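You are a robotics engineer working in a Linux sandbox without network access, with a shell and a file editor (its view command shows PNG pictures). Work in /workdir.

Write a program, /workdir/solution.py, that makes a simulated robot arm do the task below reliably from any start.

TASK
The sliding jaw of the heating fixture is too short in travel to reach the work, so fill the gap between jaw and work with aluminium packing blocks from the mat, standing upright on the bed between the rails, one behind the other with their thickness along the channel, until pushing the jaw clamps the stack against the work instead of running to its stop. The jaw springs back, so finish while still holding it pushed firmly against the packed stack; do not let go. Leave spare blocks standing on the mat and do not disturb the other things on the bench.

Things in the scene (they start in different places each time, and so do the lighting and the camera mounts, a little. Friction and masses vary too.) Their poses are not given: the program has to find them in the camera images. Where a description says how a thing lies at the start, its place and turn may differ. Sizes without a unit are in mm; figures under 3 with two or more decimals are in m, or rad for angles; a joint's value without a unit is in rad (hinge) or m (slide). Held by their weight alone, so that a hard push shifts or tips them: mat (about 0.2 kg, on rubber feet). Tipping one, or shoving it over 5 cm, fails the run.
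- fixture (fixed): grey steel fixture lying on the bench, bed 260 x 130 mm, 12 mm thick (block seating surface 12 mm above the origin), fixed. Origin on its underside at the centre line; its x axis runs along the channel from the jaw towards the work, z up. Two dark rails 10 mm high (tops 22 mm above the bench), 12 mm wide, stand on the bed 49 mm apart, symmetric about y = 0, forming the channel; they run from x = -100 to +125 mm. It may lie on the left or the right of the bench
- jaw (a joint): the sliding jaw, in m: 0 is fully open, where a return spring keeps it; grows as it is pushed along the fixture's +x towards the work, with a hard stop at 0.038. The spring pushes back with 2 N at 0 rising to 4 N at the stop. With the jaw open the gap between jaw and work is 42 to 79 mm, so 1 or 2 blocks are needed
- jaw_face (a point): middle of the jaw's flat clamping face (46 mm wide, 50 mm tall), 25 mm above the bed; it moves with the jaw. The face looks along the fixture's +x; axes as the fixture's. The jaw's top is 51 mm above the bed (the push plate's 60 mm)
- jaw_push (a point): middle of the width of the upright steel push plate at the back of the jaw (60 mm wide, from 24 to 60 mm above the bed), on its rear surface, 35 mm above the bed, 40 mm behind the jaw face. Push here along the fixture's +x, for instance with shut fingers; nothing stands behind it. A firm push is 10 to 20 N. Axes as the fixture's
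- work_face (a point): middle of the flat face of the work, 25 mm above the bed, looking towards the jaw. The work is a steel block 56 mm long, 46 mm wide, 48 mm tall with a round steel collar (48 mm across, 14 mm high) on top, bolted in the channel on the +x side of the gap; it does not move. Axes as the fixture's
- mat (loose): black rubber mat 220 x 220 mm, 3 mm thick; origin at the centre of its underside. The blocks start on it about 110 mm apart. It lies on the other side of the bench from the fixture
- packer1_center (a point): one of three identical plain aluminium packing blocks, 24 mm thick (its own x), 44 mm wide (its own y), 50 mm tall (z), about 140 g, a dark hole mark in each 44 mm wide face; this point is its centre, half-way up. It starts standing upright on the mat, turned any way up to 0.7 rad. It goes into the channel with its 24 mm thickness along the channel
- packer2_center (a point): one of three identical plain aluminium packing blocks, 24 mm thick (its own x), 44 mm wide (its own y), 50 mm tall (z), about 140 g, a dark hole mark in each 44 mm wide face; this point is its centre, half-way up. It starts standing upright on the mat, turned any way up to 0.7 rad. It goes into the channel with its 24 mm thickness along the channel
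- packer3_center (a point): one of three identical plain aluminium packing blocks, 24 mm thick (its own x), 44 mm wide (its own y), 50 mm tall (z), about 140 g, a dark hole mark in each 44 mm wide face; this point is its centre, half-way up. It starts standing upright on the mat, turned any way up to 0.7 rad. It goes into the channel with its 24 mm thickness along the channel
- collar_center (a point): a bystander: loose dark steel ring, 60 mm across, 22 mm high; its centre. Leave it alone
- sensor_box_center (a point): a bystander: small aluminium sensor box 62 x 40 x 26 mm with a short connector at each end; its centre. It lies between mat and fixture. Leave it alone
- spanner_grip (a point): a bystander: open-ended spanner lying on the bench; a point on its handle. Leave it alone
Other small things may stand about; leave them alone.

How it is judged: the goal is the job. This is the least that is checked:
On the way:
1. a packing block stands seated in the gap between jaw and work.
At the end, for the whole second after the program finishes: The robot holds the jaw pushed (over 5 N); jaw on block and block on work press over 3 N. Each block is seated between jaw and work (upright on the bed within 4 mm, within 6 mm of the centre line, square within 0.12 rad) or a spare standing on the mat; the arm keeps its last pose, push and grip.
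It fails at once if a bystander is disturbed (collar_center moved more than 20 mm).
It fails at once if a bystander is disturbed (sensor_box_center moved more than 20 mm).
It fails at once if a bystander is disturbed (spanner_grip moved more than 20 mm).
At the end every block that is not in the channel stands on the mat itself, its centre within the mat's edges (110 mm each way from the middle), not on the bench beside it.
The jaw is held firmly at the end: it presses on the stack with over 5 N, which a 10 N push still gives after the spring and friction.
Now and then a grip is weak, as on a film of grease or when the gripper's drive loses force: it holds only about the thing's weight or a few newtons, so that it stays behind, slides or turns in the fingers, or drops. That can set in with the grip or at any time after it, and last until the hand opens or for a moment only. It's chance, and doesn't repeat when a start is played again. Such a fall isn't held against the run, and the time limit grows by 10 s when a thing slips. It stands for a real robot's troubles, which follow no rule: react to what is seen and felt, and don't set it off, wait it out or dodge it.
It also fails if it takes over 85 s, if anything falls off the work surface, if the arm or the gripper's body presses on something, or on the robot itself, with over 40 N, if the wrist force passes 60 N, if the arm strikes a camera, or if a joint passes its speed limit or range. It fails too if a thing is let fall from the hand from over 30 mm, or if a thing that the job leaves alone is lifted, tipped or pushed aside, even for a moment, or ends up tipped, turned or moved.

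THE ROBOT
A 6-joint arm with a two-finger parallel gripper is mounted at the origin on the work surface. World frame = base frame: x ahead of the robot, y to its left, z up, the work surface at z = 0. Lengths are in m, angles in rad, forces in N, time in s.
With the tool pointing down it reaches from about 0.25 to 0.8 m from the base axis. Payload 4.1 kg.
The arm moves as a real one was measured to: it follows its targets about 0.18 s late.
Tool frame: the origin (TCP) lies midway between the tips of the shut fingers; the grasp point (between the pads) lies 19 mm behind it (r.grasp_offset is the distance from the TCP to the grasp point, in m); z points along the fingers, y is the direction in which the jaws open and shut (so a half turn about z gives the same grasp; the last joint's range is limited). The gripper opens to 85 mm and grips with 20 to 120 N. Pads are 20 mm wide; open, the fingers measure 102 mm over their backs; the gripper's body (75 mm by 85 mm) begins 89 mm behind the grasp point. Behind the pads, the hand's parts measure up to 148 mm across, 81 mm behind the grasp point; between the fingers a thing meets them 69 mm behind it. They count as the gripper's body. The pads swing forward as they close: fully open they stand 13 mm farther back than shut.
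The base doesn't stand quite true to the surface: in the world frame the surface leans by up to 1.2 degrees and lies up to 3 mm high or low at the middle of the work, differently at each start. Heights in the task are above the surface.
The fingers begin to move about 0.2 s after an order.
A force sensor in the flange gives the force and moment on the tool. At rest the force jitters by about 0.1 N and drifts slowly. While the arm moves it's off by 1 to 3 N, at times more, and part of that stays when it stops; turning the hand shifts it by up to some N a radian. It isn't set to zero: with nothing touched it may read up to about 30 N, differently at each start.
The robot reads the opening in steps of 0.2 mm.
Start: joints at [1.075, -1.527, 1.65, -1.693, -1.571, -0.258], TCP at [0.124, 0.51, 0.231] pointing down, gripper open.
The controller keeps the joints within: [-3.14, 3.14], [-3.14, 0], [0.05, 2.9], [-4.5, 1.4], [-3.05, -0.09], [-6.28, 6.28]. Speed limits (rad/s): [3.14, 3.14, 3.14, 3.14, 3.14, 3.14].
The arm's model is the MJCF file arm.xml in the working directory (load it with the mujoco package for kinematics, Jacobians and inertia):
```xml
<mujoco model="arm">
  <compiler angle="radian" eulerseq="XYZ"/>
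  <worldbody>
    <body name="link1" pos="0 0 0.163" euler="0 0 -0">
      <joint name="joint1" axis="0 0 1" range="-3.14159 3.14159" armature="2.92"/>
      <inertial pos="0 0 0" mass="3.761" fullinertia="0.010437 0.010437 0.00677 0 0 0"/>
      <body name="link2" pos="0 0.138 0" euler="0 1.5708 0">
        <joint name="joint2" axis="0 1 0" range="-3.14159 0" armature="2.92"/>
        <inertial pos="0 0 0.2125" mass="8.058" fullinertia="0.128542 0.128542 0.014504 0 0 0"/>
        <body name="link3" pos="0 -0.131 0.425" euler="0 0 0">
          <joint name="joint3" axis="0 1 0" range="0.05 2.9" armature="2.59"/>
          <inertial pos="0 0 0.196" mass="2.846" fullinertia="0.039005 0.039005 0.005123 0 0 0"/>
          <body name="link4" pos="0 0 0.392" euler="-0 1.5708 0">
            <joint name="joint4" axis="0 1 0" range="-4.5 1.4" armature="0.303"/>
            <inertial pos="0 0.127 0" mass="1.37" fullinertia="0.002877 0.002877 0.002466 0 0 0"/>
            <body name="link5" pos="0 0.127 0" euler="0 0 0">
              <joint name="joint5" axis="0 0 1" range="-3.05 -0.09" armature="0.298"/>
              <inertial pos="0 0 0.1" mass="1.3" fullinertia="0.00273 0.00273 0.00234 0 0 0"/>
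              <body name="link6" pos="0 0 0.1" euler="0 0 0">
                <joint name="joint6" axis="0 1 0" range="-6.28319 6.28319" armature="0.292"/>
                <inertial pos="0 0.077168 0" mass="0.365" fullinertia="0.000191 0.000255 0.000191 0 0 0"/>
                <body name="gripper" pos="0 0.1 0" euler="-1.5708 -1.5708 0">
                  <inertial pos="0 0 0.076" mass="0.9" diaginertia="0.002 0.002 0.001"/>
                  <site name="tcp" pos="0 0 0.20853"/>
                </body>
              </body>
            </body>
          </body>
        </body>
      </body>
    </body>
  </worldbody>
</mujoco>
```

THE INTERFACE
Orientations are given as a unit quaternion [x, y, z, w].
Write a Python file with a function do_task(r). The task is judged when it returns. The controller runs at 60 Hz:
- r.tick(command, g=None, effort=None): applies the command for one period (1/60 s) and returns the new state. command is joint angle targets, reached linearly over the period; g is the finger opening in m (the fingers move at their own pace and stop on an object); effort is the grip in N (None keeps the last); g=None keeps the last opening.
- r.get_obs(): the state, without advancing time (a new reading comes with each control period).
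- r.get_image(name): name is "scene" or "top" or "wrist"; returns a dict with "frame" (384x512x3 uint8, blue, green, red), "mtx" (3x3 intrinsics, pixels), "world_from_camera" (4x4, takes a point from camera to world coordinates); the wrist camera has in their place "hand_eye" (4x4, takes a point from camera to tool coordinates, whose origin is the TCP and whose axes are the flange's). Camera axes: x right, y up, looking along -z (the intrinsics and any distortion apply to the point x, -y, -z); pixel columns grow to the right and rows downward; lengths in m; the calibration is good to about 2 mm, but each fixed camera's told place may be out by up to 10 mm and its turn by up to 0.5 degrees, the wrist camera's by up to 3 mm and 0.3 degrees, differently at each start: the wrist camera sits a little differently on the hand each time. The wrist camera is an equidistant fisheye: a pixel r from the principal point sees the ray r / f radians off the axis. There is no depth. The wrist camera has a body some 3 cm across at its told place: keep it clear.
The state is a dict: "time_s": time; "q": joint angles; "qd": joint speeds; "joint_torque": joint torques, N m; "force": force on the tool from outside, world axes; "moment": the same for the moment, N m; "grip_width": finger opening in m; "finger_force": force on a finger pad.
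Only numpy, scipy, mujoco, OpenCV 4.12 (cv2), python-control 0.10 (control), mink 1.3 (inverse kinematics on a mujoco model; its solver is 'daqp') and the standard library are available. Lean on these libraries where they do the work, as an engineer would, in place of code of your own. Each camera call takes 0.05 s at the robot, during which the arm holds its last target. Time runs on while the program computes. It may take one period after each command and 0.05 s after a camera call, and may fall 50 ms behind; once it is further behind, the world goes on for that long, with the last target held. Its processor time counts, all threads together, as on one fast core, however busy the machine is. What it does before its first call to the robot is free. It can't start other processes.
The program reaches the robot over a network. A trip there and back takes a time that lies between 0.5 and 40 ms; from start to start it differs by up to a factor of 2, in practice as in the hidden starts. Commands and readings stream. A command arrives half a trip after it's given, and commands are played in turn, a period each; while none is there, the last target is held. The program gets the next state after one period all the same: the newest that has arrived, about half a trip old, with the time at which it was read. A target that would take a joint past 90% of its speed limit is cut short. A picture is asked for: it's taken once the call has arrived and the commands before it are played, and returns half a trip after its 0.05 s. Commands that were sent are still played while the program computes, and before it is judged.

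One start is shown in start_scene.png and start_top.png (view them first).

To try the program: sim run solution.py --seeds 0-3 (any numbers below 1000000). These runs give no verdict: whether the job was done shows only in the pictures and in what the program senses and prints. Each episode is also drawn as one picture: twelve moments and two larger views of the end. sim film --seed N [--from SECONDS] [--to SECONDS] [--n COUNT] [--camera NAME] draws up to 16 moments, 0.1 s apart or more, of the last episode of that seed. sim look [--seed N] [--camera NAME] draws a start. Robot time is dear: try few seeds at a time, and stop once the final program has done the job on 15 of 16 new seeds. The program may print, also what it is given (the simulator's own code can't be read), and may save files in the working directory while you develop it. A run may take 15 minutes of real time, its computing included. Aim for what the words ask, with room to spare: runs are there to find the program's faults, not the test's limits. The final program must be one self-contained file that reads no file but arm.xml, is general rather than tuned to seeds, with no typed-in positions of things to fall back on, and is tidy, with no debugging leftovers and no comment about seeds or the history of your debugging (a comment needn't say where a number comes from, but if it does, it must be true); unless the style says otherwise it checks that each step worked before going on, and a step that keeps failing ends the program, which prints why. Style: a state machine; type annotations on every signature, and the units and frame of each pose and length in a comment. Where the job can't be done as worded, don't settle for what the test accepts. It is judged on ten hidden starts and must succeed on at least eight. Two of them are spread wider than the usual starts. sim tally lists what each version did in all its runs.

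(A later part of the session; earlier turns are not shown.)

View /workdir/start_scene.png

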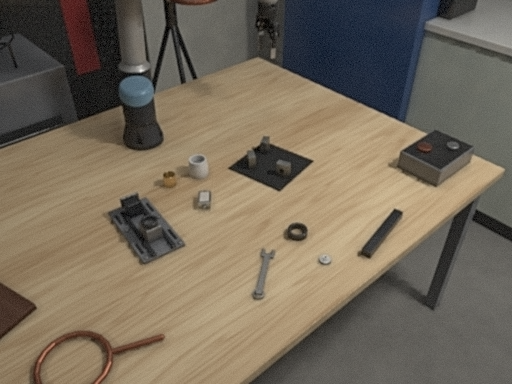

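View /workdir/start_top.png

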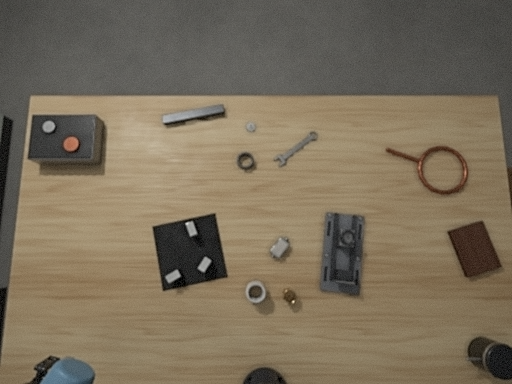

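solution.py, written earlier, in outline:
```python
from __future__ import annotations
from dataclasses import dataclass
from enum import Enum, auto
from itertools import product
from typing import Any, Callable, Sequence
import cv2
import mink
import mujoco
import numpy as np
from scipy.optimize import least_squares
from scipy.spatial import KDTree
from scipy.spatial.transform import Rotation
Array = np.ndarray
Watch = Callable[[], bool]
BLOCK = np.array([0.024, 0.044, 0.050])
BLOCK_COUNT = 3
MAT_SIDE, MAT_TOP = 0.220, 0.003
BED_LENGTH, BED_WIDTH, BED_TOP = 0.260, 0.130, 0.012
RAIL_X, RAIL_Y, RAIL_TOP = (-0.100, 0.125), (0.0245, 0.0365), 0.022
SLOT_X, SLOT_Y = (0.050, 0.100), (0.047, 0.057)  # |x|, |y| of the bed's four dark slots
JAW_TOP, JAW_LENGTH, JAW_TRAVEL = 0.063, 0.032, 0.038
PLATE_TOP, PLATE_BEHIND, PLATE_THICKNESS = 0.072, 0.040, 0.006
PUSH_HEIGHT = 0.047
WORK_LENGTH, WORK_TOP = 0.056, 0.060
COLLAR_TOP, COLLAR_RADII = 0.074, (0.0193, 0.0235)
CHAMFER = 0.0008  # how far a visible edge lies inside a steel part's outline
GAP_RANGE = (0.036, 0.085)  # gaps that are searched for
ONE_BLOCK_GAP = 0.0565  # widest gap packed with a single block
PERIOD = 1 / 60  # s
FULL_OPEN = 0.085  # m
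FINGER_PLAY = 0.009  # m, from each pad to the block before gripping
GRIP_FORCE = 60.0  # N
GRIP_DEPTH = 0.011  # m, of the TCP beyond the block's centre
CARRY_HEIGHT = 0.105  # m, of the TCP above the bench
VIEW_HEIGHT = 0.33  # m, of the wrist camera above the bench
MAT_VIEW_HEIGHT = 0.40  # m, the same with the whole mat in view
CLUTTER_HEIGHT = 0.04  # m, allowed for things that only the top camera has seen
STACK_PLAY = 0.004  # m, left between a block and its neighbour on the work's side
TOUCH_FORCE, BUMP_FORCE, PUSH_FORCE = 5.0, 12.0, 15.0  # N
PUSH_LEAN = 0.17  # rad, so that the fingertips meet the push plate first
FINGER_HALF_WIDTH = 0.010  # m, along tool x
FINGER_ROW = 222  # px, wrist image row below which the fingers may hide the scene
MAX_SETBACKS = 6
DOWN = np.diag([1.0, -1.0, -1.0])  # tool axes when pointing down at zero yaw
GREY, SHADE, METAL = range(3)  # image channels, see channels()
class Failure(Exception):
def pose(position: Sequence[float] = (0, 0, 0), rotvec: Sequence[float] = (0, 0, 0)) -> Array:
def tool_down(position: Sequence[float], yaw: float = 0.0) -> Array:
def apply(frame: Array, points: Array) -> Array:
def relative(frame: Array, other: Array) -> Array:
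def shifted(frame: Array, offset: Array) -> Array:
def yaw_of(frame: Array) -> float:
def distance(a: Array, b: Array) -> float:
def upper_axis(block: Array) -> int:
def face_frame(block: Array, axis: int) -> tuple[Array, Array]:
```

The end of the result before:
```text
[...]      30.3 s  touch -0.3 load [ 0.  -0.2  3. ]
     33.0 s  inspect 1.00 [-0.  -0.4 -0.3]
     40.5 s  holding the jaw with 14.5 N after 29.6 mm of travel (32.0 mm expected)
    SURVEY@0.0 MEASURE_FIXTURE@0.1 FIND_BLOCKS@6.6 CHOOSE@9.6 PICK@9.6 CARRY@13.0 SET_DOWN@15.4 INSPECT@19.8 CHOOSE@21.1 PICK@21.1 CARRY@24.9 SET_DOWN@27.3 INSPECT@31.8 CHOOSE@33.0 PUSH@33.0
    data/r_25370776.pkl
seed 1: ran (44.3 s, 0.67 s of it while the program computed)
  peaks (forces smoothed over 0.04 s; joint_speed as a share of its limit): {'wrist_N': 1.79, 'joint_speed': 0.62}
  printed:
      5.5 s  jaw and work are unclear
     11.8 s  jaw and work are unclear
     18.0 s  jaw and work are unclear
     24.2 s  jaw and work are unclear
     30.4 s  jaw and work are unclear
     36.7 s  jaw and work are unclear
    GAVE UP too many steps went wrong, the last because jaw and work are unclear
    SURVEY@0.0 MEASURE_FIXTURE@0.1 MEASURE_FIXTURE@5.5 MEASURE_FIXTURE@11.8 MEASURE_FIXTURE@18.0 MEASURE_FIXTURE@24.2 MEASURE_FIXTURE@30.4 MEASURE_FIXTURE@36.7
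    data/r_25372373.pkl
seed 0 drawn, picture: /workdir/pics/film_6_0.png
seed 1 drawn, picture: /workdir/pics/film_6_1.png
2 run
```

```bash
cd /workdir; cat > off.py <<'E'
from solution import *
import pickle,glob
np.set_printoptions(precision=2,suppress=True,linewidth=200)
class Fake:
    def get_obs(s): return {'q':np.array([1.075, -1.527, 1.65, -1.693, -1.571, -0.258]),'force':np.zeros(3),'time_s':0}
A=Arm(Fake())
def load(p):
    t,I,S=pickle.load(open(p,'rb'))
    V=[View(channels(im['frame']),im['mtx'],A.forward(o['q'])@im['hand_eye'] if n=='wrist' else im['world_from_camera'],n=='wrist') for st,n,im,o in I]
    return t,I,S,V
def job(snap):
    j=Job(Fake()); vars(j).update(snap[2]); return j
def draw(img,v,mount,P,k=3,col=(0,0,255)):
    for u in v.project(P,mount): cv2.circle(img,tuple(((u+.5)*k*16-8).astype(int)),16,col,-1,cv2.LINE_AA,4)
def big(f,k=3): return cv2.resize(f,None,fx=k,fy=k,interpolation=cv2.INTER_CUBIC)
E
cat > t1.py <<'E'
from off import *
rows=[]
for p in ('data/r_25370776.pkl','data/r_25372373.pkl'):
    t,I,S,V=load(p); j=job(S[1]); views=V[2:5]
    rough = fit_edges(views, bed_edges(), j.fixture, j.mount,(0.02, 0.02, 0.008, 0.02, 0.02, 0.1, 0.0005), (28, 14, 7))
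    fit = fit_edges(views, bed_edges() + slot_edges(), rough.frame, np.eye(4),(0.005,) * 3 + (0.015,) * 3 + (0.0003,) + (0.002,) * 3 + (0.003,) * 3,(6, 3, 2))
    print(fit.support,fit.frame[:3,3]*1e3,fit.frame[:3,2]*1e3,fit.mount[:3,3]*1e3)
    jx=slide_along(views,jaw_edges(),fit.frame,fit.mount,(-.1,0)); wx=slide_along(views,work_edges(),fit.frame,fit.mount,(-.02,.03)); print(jx,wx)
    r=[]
    for i in (2,3,4):
        im=big(I[i][2]['frame'],2); draw(im,V[i],fit.mount,apply(fit.frame,np.vstack([(bed_edges()+slot_edges()).points,jaw_edges().points+[jx[0],0,0],work_edges().points+[wx[0],0,0]])),2); r.append(im[:500,250:800])
    rows.append(np.hstack(r))
cv2.imwrite('m.png',np.vstack(rows))
t,I,S,V=load('data/r_25370776.pkl')
cv2.imwrite('m1.png',np.vstack([np.hstack([I[i][2]['frame'] for i in r]) for r in ((5,6,7),(8,9,10),(11,12,13))]))
E
python t1.py
```

View /workdir/m.png

View /workdir/m1.png

View /workdir/pics/film_6_0.png

```text
0.982078853046595 [ 514.12 -173.88    2.59] [ -0.47 -11.14 999.94] [0.09 1.29 1.24]
(-0.055249999999999966, 0.2946036569774151) (0.02475000000000004, 0.06754830479621887)
0.9766606822262118 [426.34 301.22   4.27] [ 20.96  -1.23 999.78] [2.51 1.16 1.32]
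(-0.055749999999999966, 0.33378272131085396) (-0.00849999999999999, 0.05174974724650383)
```

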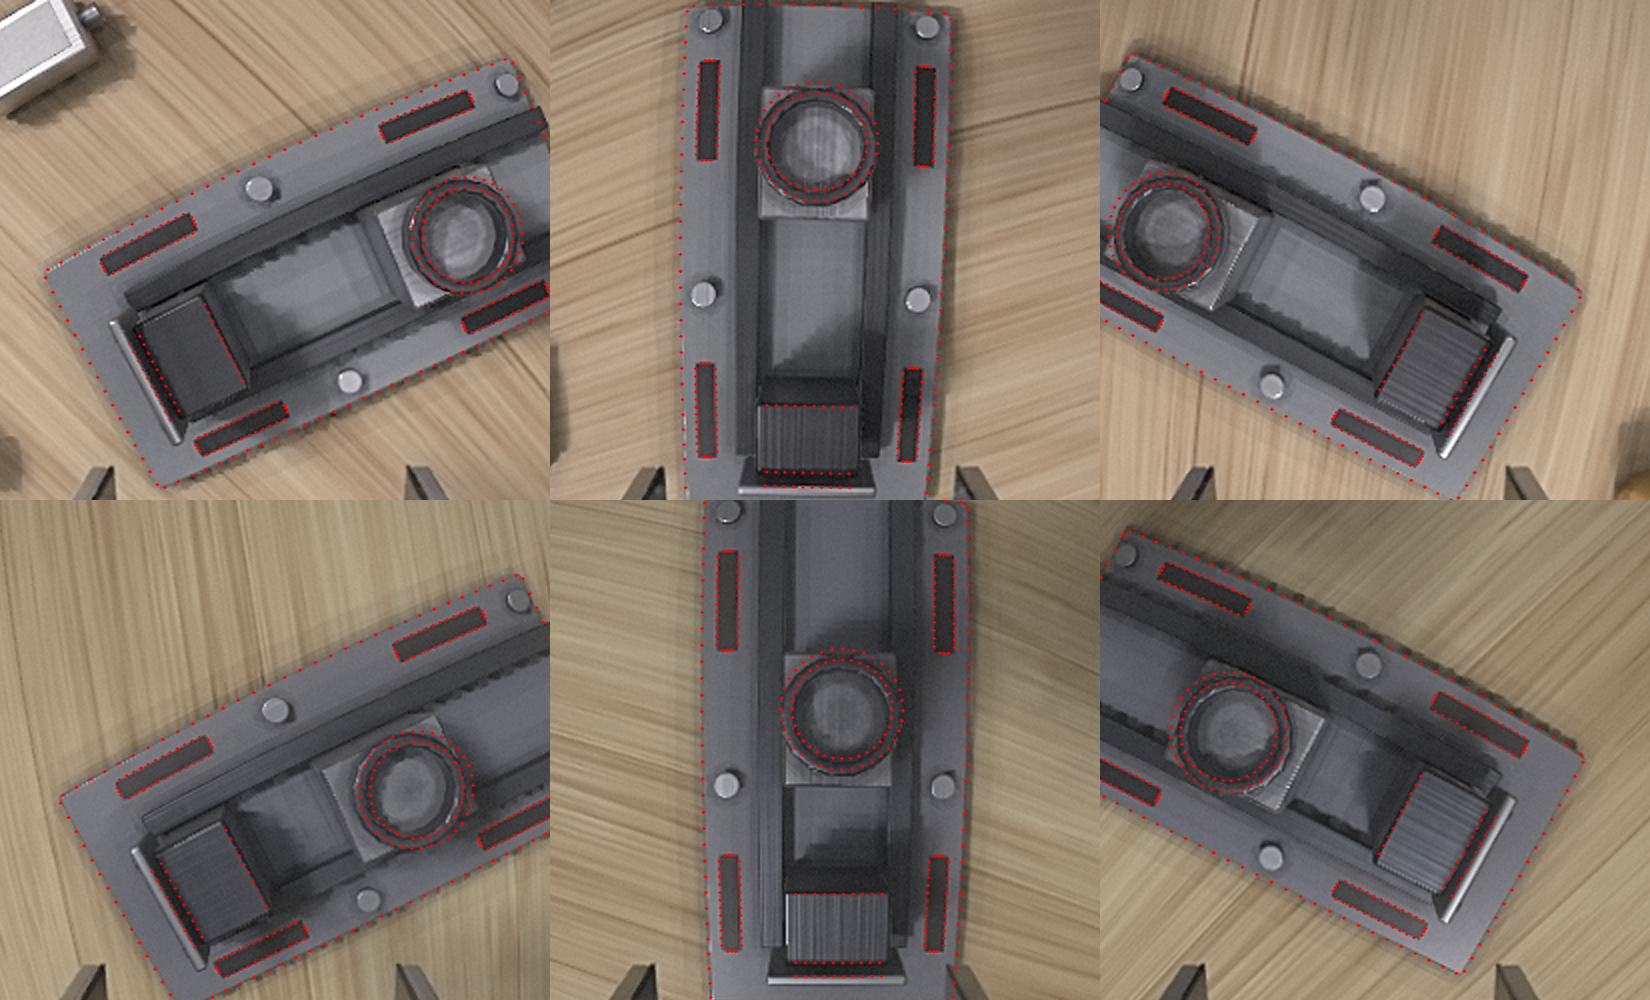

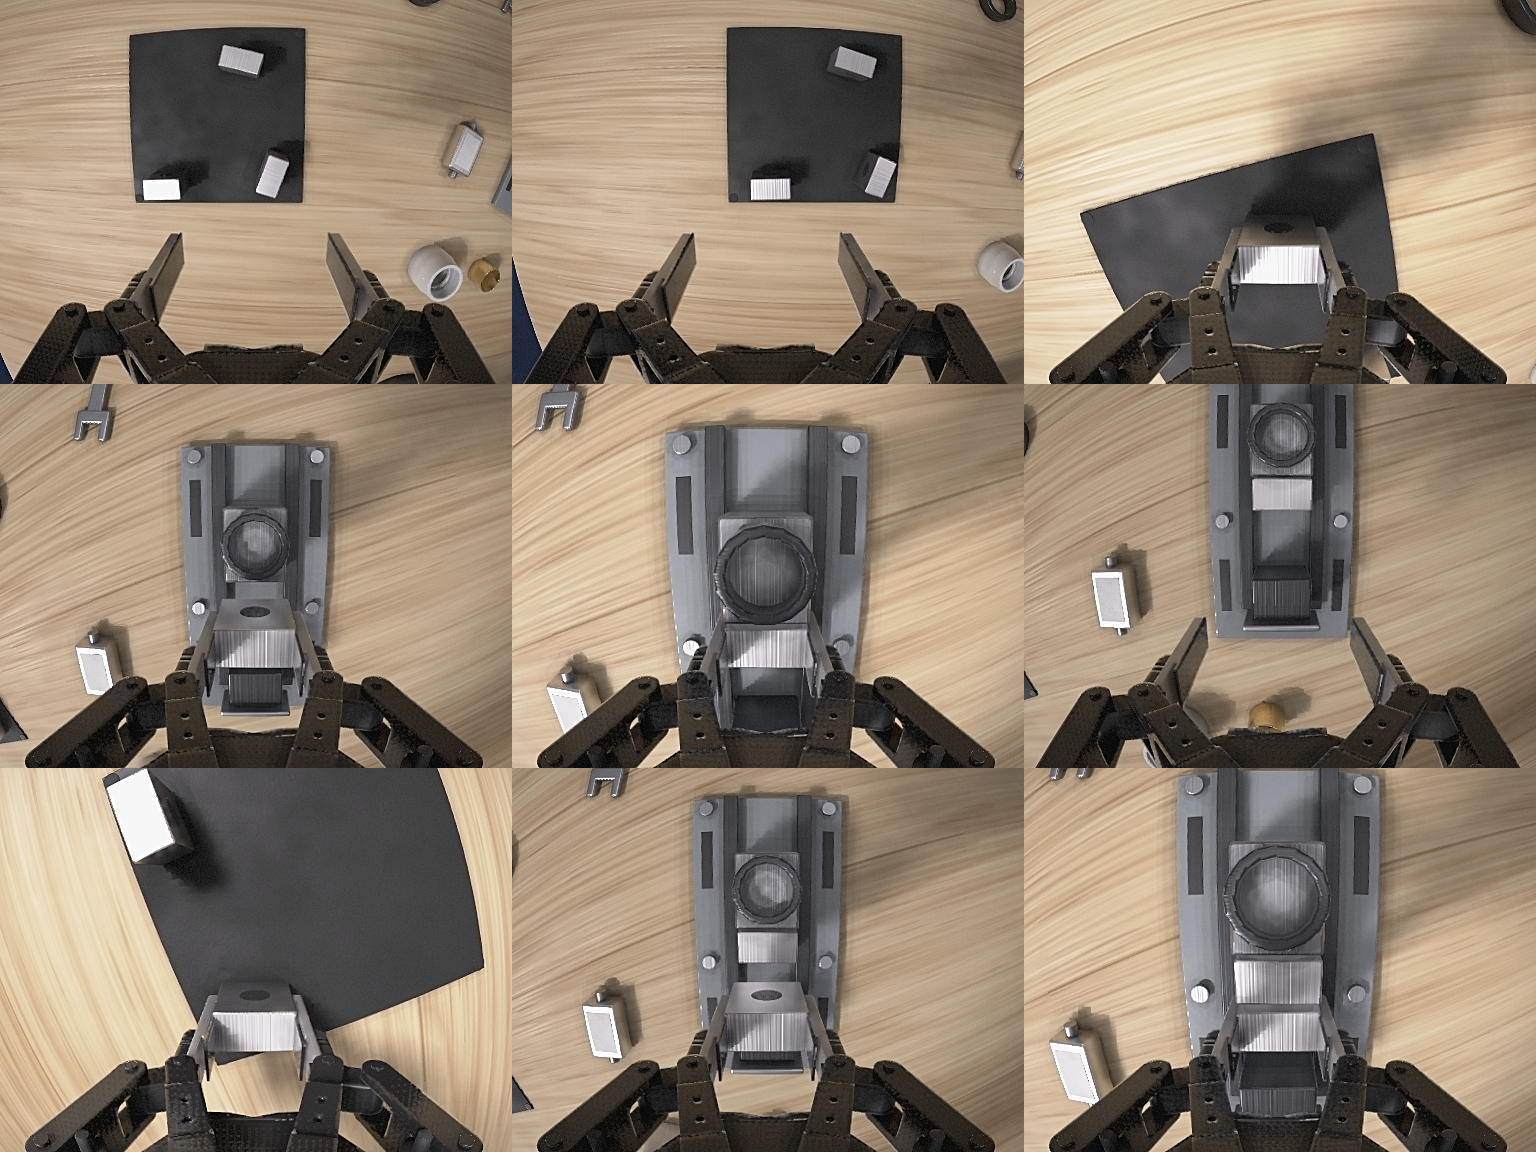

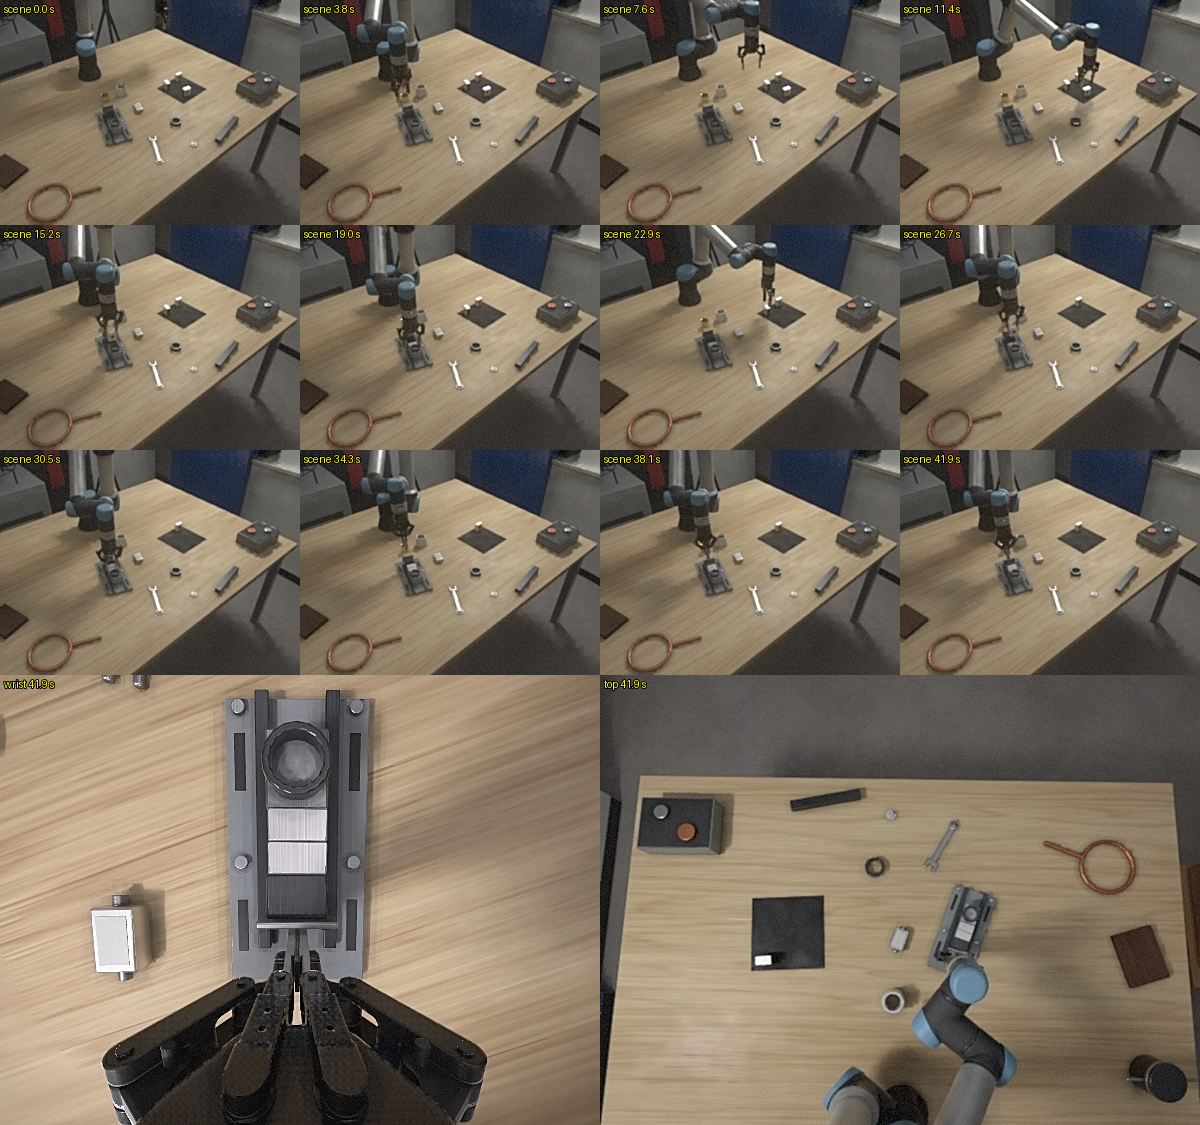

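```bash
cd /workdir; cat > t2.py <<'E'
from off import *
sets=[]
def fx(views,F):
    rough = fit_edges(views, bed_edges(), F, np.eye(4),(0.02, 0.02, 0.008, 0.02, 0.02, 0.1, 0.0005), (28, 14, 7))
    return fit_edges(views, bed_edges() + slot_edges(), rough.frame, np.eye(4),(0.005,) * 3 + (0.015,) * 3 + (0.0003,) + (0.002,) * 3 + (0.003,) * 3,(6, 3, 2))
for p in ('data/r_25370776.pkl','data/r_25372373.pkl'):
    t,I,S,V=load(p); sets.append((V[2:5],fx(V[2:5],job(S[1]).fixture)))
for V,F,he in pickle.load(open('data/fit2.pkl','rb')):
    V=[View(channels(v['frame']),v['mtx'],v['T']@v['hand_eye'],True) for v in (V[0],V[2],V[3])]; sets.append((V,fx(V,F)))
def prof(views,f,edges,d=.001):
    places=np.arange(-.02,.03,.00025); points = edges.points + places[:, None, None] * (1, 0, 0); s=0;a=0
    for view in views:
        low, high = (view.project(apply(f.frame, points + side * edges.rising), f.mount) for side in (-d,d))
        rise = np.clip(view.sample(SHADE, high) - view.sample(SHADE, low), -0.5, 0.5); s=s+rise.mean(1)/3; a=a+abs(rise).mean(1)/3
    def pk(s):
        k=s.argmax(); return '%.1f %.2f/%.2f'%(places[k]*1e3,s[k],s[abs(places-places[k])>.0025].max())
    return pk(s)+' | '+pk(a)
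c=(.028,0,.0735)
front=line((.0008,-.02,.06),(.0008,.02,.06),(1,0,0),SHADE,20); back=line((.0552,-.021,.06),(.0552,-.015,.06),(-1,0,0),SHADE,4)+line((.0552,.021,.06),(.0552,.015,.06),(-1,0,0),SHADE,4)
for n,e in dict(outer=circle(c,.0235,-1),outer24=circle(c,.024,-1),inner=circle(c,.019,1),front=front,back=back,all=circle(c,.024,-1)+front+back).items():
    print(n,[prof(v,f,e) for v,f in sets])
t,I,S,V=load('data/r_25370776.pkl')
for st in ('SET_DOWN','PUSH'):
    T=[x for x in t if x[0]==st]; F=np.array([x[3]['force'] for x in T]); 
    if st=='SET_DOWN': T=T[:260]; F=F[:260]
    for x,f in list(zip(T,F-F[0 if st=='SET_DOWN' else 150]))[(0 if st=='SET_DOWN' else 150)::5]:
        print(st,round(x[3]['time_s'],2),A.forward(x[1])[:3,3]*1e3,A.forward(x[3]['q'])[:3,3]*1e3,f,x[3]['grip_width'],round(x[3]['finger_force'],1))
E
python t2.py
```

```text
outer ['22.5 0.20/0.05 | 22.5 0.25/0.18', '-11.2 0.09/0.04 | -11.2 0.18/0.14', '-11.0 0.12/0.06 | -11.2 0.20/0.15', '22.3 0.22/0.06 | 22.5 0.27/0.18', '12.8 0.24/0.09 | 12.5 0.33/0.19']
outer24 ['22.3 0.21/0.04 | 22.3 0.25/0.18', '-11.5 0.11/0.03 | -11.2 0.18/0.14', '-11.2 0.12/0.04 | -11.0 0.20/0.15', '22.3 0.23/0.05 | 22.3 0.27/0.18', '12.5 0.21/0.06 | 12.5 0.31/0.18']
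inner ['25.0 0.09/0.05 | 17.5 0.19/0.19', '-8.5 0.07/0.03 | -12.5 0.18/0.16', '-8.7 0.05/0.03 | -16.5 0.18/0.18', '25.3 0.09/0.06 | 17.8 0.21/0.20', '14.8 0.10/0.03 | 18.0 0.20/0.19']
front ['22.0 0.28/0.06 | 22.0 0.28/0.16', '-12.0 0.25/0.09 | -12.0 0.25/0.16', '-11.5 0.24/0.10 | -11.5 0.24/0.18', '22.3 0.28/0.03 | 22.5 0.28/0.18', '12.3 0.31/0.11 | 12.3 0.31/0.22']
back ['21.5 0.29/0.13 | 21.5 0.29/0.18', '-12.5 0.23/0.02 | -12.5 0.23/0.11', '-12.7 0.25/0.03 | -12.7 0.25/0.13', '21.5 0.30/0.15 | 21.5 0.31/0.18', '12.3 0.24/0.03 | 12.3 0.32/0.14']
all ['22.0 0.24/0.01 | 22.0 0.26/0.14', '-12.0 0.16/0.01 | -11.7 0.20/0.12', '-11.5 0.17/0.03 | -11.5 0.21/0.14', '22.3 0.25/0.01 | 22.3 0.27/0.15', '12.5 0.24/0.03 | 12.5 0.31/0.18']
SET_DOWN 15.4 [ 522.33 -177.95  107.42] [ 522.24 -177.82  107.39] [0. 0. 0.] 0.041528 60.9
SET_DOWN 15.48 [ 522.33 -177.92  104.64] [ 522.25 -177.86  107.37] [-0.33  0.1   0.27] 0.041528 60.9
SET_DOWN 15.57 [ 522.33 -177.86   99.06] [ 522.3  -177.91  106.65] [ 0.6  -0.36  0.33] 0.041528 60.9
SET_DOWN 15.65 [ 522.33 -177.79   93.23] [ 522.34 -177.89  104.02] [ 1.53 -0.48 -0.16] 0.041528 60.9
SET_DOWN 15.73 [ 522.34 -177.73   87.39] [ 522.32 -177.81   99.65] [1.62 0.28 0.62] 0.041528 60.9
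SET_DOWN 15.82 [ 522.34 -177.66   81.56] [ 522.31 -177.77   94.45] [0.13 0.06 0.18] 0.041528 60.9
SET_DOWN 15.9 [ 522.34 -177.6    75.73] [ 522.29 -177.71   88.86] [ 0.57  0.54 -0.15] 0.041528 60.9
SET_DOWN 15.98 [ 522.35 -177.53   69.89] [ 522.3  -177.65   83.13] [0.45 0.65 0.02] 0.041528 60.9
SET_DOWN 16.07 [ 522.35 -177.47   64.06] [ 522.29 -177.58   77.34] [ 0.78 -0.17  0.13] 0.041528 60.9
SET_DOWN 16.15 [ 522.35 -177.4    58.23] [ 522.3  -177.52   71.53] [ 0.67  0.   -0.7 ] 0.041528 60.9
SET_DOWN 16.23 [ 522.35 -177.34   52.4 ] [ 522.3  -177.45   65.7 ] [0.24 0.19 0.37] 0.041528 60.9
SET_DOWN 16.32 [ 522.36 -177.27   46.56] [ 522.31 -177.39   59.88] [-0.07  0.2   0.41] 0.041528 60.9
SET_DOWN 16.4 [ 522.36 -177.21   41.04] [ 522.3  -177.33   54.04] [-0.64 -0.61  0.04] 0.041528 60.9
SET_DOWN 16.48 [ 522.36 -177.17   37.28] [ 522.29 -177.25   48.26] [ 1.01  0.32 -0.6 ] 0.041528 60.9
SET_DOWN 16.57 [ 522.36 -177.14   34.84] [ 522.25 -177.17   43.09] [ 0.32  0.6  -0.12] 0.041528 60.9
SET_DOWN 16.65 [ 522.36 -177.12   33.26] [ 522.28 -177.14   39.09] [ 0.13  0.47 -0.1 ] 0.041528 60.9
SET_DOWN 16.73 [ 522.36 -177.11   32.24] [ 522.22 -177.07   36.13] [0.24 0.82 0.12] 0.041528 60.9
SET_DOWN 16.82 [ 522.36 -177.11   31.58] [ 522.22 -177.05   34.12] [ 0.66  0.19 -0.46] 0.041528 60.9
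SET_DOWN 16.9 [ 522.36 -177.11   31.58] [ 522.22 -177.03   32.78] [ 1.29 -0.09  0.18] 0.041528 60.9
SET_DOWN 16.98 [ 522.36 -177.11   31.58] [ 522.23 -177.02   32.01] [ 0.91 -0.33  0.24] 0.041528 60.9
SET_DOWN 17.07 [ 522.36 -177.11   31.58] [ 522.24 -177.03   31.67] [ 0.61 -0.45  0.24] 0.041528 60.9
SET_DOWN 17.15 [ 522.36 -177.11   31.58] [ 522.25 -177.03   31.53] [ 0.21 -0.41  0.36] 0.041528 60.9
SET_DOWN 17.23 [ 522.36 -177.11   31.58] [ 522.25 -177.04   31.47] [ 0.4  -0.48  0.63] 0.041528 60.9
SET_DOWN 17.32 [ 522.37 -177.1    31.06] [ 522.25 -177.03   31.43] [ 0.68 -0.39  0.3 ] 0.041528 60.9
SET_DOWN 17.4 [ 522.37 -177.09   30.56] [ 522.27 -177.04   31.29] [ 0.19 -0.51  0.41] 0.041528 60.9
SET_DOWN 17.48 [ 522.37 -177.09   30.06] [ 522.27 -177.03   30.96] [ 0.29 -0.75 -0.29] 0.041528 60.9
SET_DOWN 17.57 [ 522.37 -177.08   29.56] [ 522.26 -177.02   30.52] [ 0.04 -0.33 -1.05] 0.041528 60.9
SET_DOWN 17.65 [ 522.37 -177.08   29.06] [ 522.26 -177.02   30.05] [-0.09 -0.71 -1.07] 0.041528 60.9
SET_DOWN 17.73 [ 522.37 -177.07   28.56] [ 522.26 -177.01   29.57] [-0.3   0.01 -0.7 ] 0.041528 60.9
SET_DOWN 17.82 [ 522.37 -177.07   28.06] [ 522.26 -177.01   29.07] [-0.4   0.08 -0.07] 0.041528 60.9
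SET_DOWN 17.9 [ 522.37 -177.06   27.56] [ 522.31 -177.03   28.63] [-0.81  1.14  4.45] 0.041528 61.3
SET_DOWN 17.98 [ 522.36 -177.07   28.6 ] [ 522.57 -177.2    28.55] [-1.9   1.3  11.01] 0.041528 61.9
SET_DOWN 18.07 [ 522.36 -177.07   28.6 ] [ 522.62 -177.23   28.6 ] [-0.28  0.85  7.06] 0.041528 61.6
SET_DOWN 18.15 [ 522.36 -177.07   28.6 ] [ 522.54 -177.2    28.64] [ 0.96 -0.12  3.75] 0.041528 61.4
SET_DOWN 18.23 [ 522.36 -177.07   28.6 ] [ 522.5  -177.17   28.66] [ 0.74 -0.52  2.73] 0.041528 61.3
SET_DOWN 18.32 [ 522.36 -177.07   28.6 ] [ 522.46 -177.15   28.66] [ 0.87 -0.5   2.41] 0.041528 61.3
SET_DOWN 18.47 [ 522.36 -177.07   28.6 ] [ 522.44 -177.13   28.67] [ 0.86 -0.44  2.07] 0.041528 61.3
SET_DOWN 18.55 [ 522.36 -177.07   28.6 ] [ 522.43 -177.13   28.67] [ 0.93 -0.23  2.27] 0.041528 61.3
SET_DOWN 18.63 [ 522.36 -177.07   28.6 ] [ 522.4  -177.11   28.64] [ 0.4   0.1  -0.13] 0.04292 28.1
SET_DOWN 18.72 [ 522.36 -177.07   28.6 ] [ 522.36 -177.07   28.59] [0.3  0.07 2.04] 0.054984 0.0
SET_DOWN 18.8 [ 522.36 -177.07   28.6 ] [ 522.37 -177.07   28.6 ] [0.35 0.03 1.38] 0.061944 0.0
SET_DOWN 18.88 [ 522.36 -177.07   28.6 ] [ 522.36 -177.06   28.59] [0.59 0.02 1.93] 0.061944 0.0
SET_DOWN 18.97 [ 522.36 -177.09   30.66] [ 522.37 -177.07   28.6 ] [0.1  0.29 1.79] 0.061944 0.0
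SET_DOWN 19.05 [ 522.35 -177.24   44.01] [ 522.28 -177.03   28.98] [ 0.96 -0.34  1.04] 0.061944 0.0
SET_DOWN 19.13 [ 522.34 -177.45   63.42] [ 522.08 -177.     33.15] [ 0.05 -0.36 -0.29] 0.061944 0.0
SET_DOWN 19.22 [ 522.34 -177.59   75.29] [ 522.2  -177.19   44.14] [-0.15  0.74  2.05] 0.061944 0.0
SET_DOWN 19.3 [ 522.34 -177.61   76.59] [ 522.6  -177.57   58.13] [-1.24 -0.04  1.98] 0.061944 0.0
SET_DOWN 19.38 [ 522.34 -177.61   76.59] [ 522.78 -177.78   68.23] [0.1  0.12 1.57] 0.061944 0.0
SET_DOWN 19.47 [ 522.34 -177.61   76.59] [ 522.64 -177.74   73.11] [0.09 0.21 1.83] 0.061944 0.0
SET_DOWN 19.55 [ 522.34 -177.61   76.59] [ 522.5  -177.68   75.18] [0.83 0.49 1.35] 0.061944 0.0
SET_DOWN 19.63 [ 522.34 -177.61   76.59] [ 522.41 -177.64   76.02] [1.02 1.13 1.78] 0.061944 0.0
SET_DOWN 19.72 [ 522.34 -177.61   76.59] [ 522.38 -177.62   76.37] [0.56 0.64 2.17] 0.061944 0.0
PUSH 35.57 [ 407.39 -136.9    47.96] [ 407.39 -136.9    47.97] [0. 0. 0.] 0.0 0.0
PUSH 35.65 [ 407.52 -136.94   47.96] [ 407.39 -136.9    47.97] [ 0.01 -0.14 -0.01] 0.0 0.0
PUSH 35.73 [ 409.36 -137.59   47.95] [ 407.42 -136.91   47.96] [ 0.04 -0.06  0.32] 0.0 0.0
PUSH 35.82 [ 411.32 -138.28   47.94] [ 407.98 -137.11   47.96] [-0.78  0.01 -0.13] 0.0 0.0
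PUSH 35.9 [ 413.29 -138.97   47.94] [ 409.26 -137.55   47.93] [-0.38 -0.01  0.78] 0.0 0.0
PUSH 35.98 [ 415.25 -139.66   47.93] [ 410.93 -138.15   47.96] [0.31 0.34 0.88] 0.0 0.0
PUSH 36.07 [ 417.22 -140.35   47.92] [ 412.77 -138.79   47.95] [0.8  0.88 0.54] 0.0 0.0
PUSH 36.15 [ 419.18 -141.04   47.92] [ 414.67 -139.46   47.94] [-0.17  0.57  0.26] 0.0 0.0
PUSH 36.23 [ 421.15 -141.73   47.91] [ 416.49 -140.1    47.87] [-2.34  1.79  1.63] -0.0 1.5
PUSH 36.32 [ 423.11 -142.42   47.9 ] [ 418.44 -140.8    47.88] [-2.63  1.51  1.85] -0.0 1.5
PUSH 36.4 [ 425.08 -143.11   47.9 ] [ 420.39 -141.48   47.87] [-3.05  1.86  1.64] -0.0 1.5
PUSH 36.48 [ 427.05 -143.8    47.89] [ 422.35 -142.16   47.86] [-2.67  1.77  2.06] -0.0 1.6
PUSH 36.57 [ 429.01 -144.49   47.88] [ 424.31 -142.86   47.86] [-3.12  1.93  2.82] -0.0 1.6
PUSH 36.65 [ 430.98 -145.18   47.88] [ 426.27 -143.54   47.85] [-3.92  1.52  2.03] -0.0 1.7
PUSH 36.73 [ 432.94 -145.87   47.87] [ 428.23 -144.23   47.84] [-3.8   1.98  2.1 ] -0.0 1.7
PUSH 36.82 [ 434.91 -146.56   47.86] [ 430.2  -144.92   47.84] [-2.86  1.27  3.19] -0.0 1.8
PUSH 36.9 [ 436.87 -147.25   47.86] [ 432.16 -145.61   47.83] [-2.78  1.96  3.05] -0.0 1.9
PUSH 36.98 [ 438.76 -147.92   47.85] [ 434.12 -146.3    47.83] [-2.99  2.07  3.1 ] -0.0 1.9
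PUSH 37.07 [ 440.08 -148.38   47.85] [ 436.07 -146.99   47.82] [-3.33  1.46  2.68] -0.0 2.0
PUSH 37.15 [ 440.93 -148.68   47.84] [ 437.82 -147.6    47.81] [-4.05  1.57  3.93] -0.0 2.0
PUSH 37.23 [ 441.35 -148.83   47.84] [ 439.23 -148.1    47.85] [-3.9   1.35  4.47] -0.0 2.2
PUSH 37.32 [ 441.35 -148.83   47.84] [ 440.23 -148.46   47.85] [-4.04  1.03  4.13] -0.0 2.1
PUSH 37.4 [ 441.35 -148.83   47.84] [ 440.78 -148.65   47.84] [-3.54  1.31  4.28] -0.0 2.1
PUSH 37.48 [ 441.35 -148.83   47.84] [ 441.03 -148.74   47.84] [-3.66  0.96  4.24] -0.0 2.1
PUSH 37.57 [ 441.35 -148.83   47.84] [ 441.13 -148.77   47.84] [-3.58  1.01  3.93] -0.0 2.1
PUSH 37.65 [ 441.35 -148.83   47.84] [ 441.18 -148.78   47.85] [-3.66  1.15  4.51] -0.0 2.1
PUSH 37.73 [ 441.35 -148.83   47.84] [ 441.2  -148.79   47.85] [-3.86  1.3   4.27] -0.0 2.1
PUSH 37.82 [ 441.35 -148.83   47.84] [ 441.2  -148.79   47.84] [-3.62  1.14  4.24] -0.0 2.1
PUSH 37.9 [ 441.35 -148.83   47.84] [ 441.21 -148.79   47.84] [-3.85  1.26  4.49] -0.0 2.1
PUSH 37.98 [ 441.35 -148.83   47.84] [ 441.22 -148.79   47.85] [-3.61  1.12  4.29] -0.0 2.1
PUSH 38.07 [ 441.35 -148.83   47.84] [ 441.21 -148.78   47.84] [-3.79  1.45  4.2 ] -0.0 2.1
PUSH 38.15 [ 441.35 -148.83   47.84] [ 441.22 -148.77   47.84] [-3.64  1.23  4.36] -0.0 2.1
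PUSH 38.23 [ 441.42 -148.85   47.84] [ 441.22 -148.78   47.85] [-3.67  1.22  4.3 ] -0.0 2.1
PUSH 38.32 [ 441.73 -148.96   47.84] [ 441.23 -148.78   47.85] [-3.63  1.55  4.35] -0.0 2.1
PUSH 38.4 [ 442.05 -149.07   47.84] [ 441.34 -148.82   47.85] [-3.81  1.11  4.62] -0.0 2.1
PUSH 38.48 [ 442.36 -149.18   47.84] [ 441.55 -148.9    47.84] [-4.02  1.86  4.54] -0.0 2.4
PUSH 38.57 [ 442.68 -149.29   47.84] [ 441.82 -148.99   47.84] [-3.92  1.96  4.86] -0.0 2.4
PUSH 38.65 [ 442.99 -149.4    47.84] [ 442.11 -149.09   47.83] [-4.18  2.12  4.08] -0.0 2.4
PUSH 38.73 [ 443.3  -149.51   47.83] [ 442.42 -149.21   47.84] [-4.15  2.36  4.48] -0.0 2.4
PUSH 38.82 [ 443.62 -149.62   47.83] [ 442.71 -149.31   47.83] [-5.96  2.92  5.73] -0.0 3.4
PUSH 38.9 [ 443.86 -149.71   47.83] [ 442.83 -149.36   47.78] [-10.71   4.53  10.96] -0.0 6.0
PUSH 38.98 [ 443.94 -149.74   47.83] [ 442.93 -149.42   47.75] [-14.92   6.88  14.96] -0.0 8.4
PUSH 39.07 [ 443.88 -149.72   47.83] [ 443.   -149.44   47.74] [-18.31   8.    18.  ] -0.0 10.1
PUSH 39.15 [ 443.72 -149.66   47.83] [ 443.02 -149.45   47.73] [-19.77   8.87  18.78] -0.0 10.7
PUSH 39.23 [ 443.52 -149.59   47.83] [ 443.01 -149.44   47.73] [-19.1    8.57  17.98] -0.0 10.3
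PUSH 39.32 [ 443.34 -149.53   47.83] [ 442.96 -149.45   47.76] [-16.91   7.29  16.04] -0.0 9.2
PUSH 39.4 [ 443.24 -149.49   47.83] [ 442.9  -149.44   47.78] [-14.32   6.12  13.71] -0.0 7.8
PUSH 39.48 [ 443.24 -149.49   47.83] [ 442.85 -149.41   47.78] [-12.24   5.42  11.7 ] -0.0 6.7
PUSH 39.57 [ 443.28 -149.5    47.83] [ 442.83 -149.39   47.79] [-11.17   5.1   10.37] -0.0 6.1
PUSH 39.65 [ 443.36 -149.53   47.83] [ 442.81 -149.4    47.79] [-10.92   4.91  10.2 ] -0.0 5.8
PUSH 39.73 [ 443.44 -149.56   47.83] [ 442.83 -149.4    47.79] [-11.04   5.07  10.89] -0.0 6.1
PUSH 39.82 [ 443.54 -149.6    47.83] [ 442.86 -149.39   47.78] [-11.96   5.65  12.05] -0.0 6.6
PUSH 39.9 [ 443.58 -149.61   47.83] [ 442.89 -149.38   47.77] [-12.99   6.33  12.86] -0.0 7.3
PUSH 39.98 [ 443.58 -149.61   47.83] [ 442.91 -149.39   47.76] [-14.13   6.8   13.81] -0.0 7.8
PUSH 40.07 [ 443.58 -149.61   47.83] [ 442.93 -149.39   47.76] [-14.89   7.04  14.2 ] -0.0 8.2
PUSH 40.15 [ 443.53 -149.59   47.83] [ 442.93 -149.4    47.76] [-15.15   7.29  14.39] -0.0 8.3
PUSH 40.23 [ 443.47 -149.57   47.83] [ 442.93 -149.4    47.76] [-14.61   7.04  14.33] -0.0 8.1
PUSH 40.32 [ 443.44 -149.56   47.83] [ 442.91 -149.41   47.77] [-14.34   6.43  13.73] -0.0 7.8
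PUSH 40.4 [ 443.42 -149.55   47.83] [ 442.9  -149.41   47.77] [-13.45   6.46  13.19] -0.0 7.5
PUSH 40.48 [ 443.42 -149.55   47.83] [ 442.88 -149.41   47.77] [-13.34   6.06  12.98] -0.0 7.2
```

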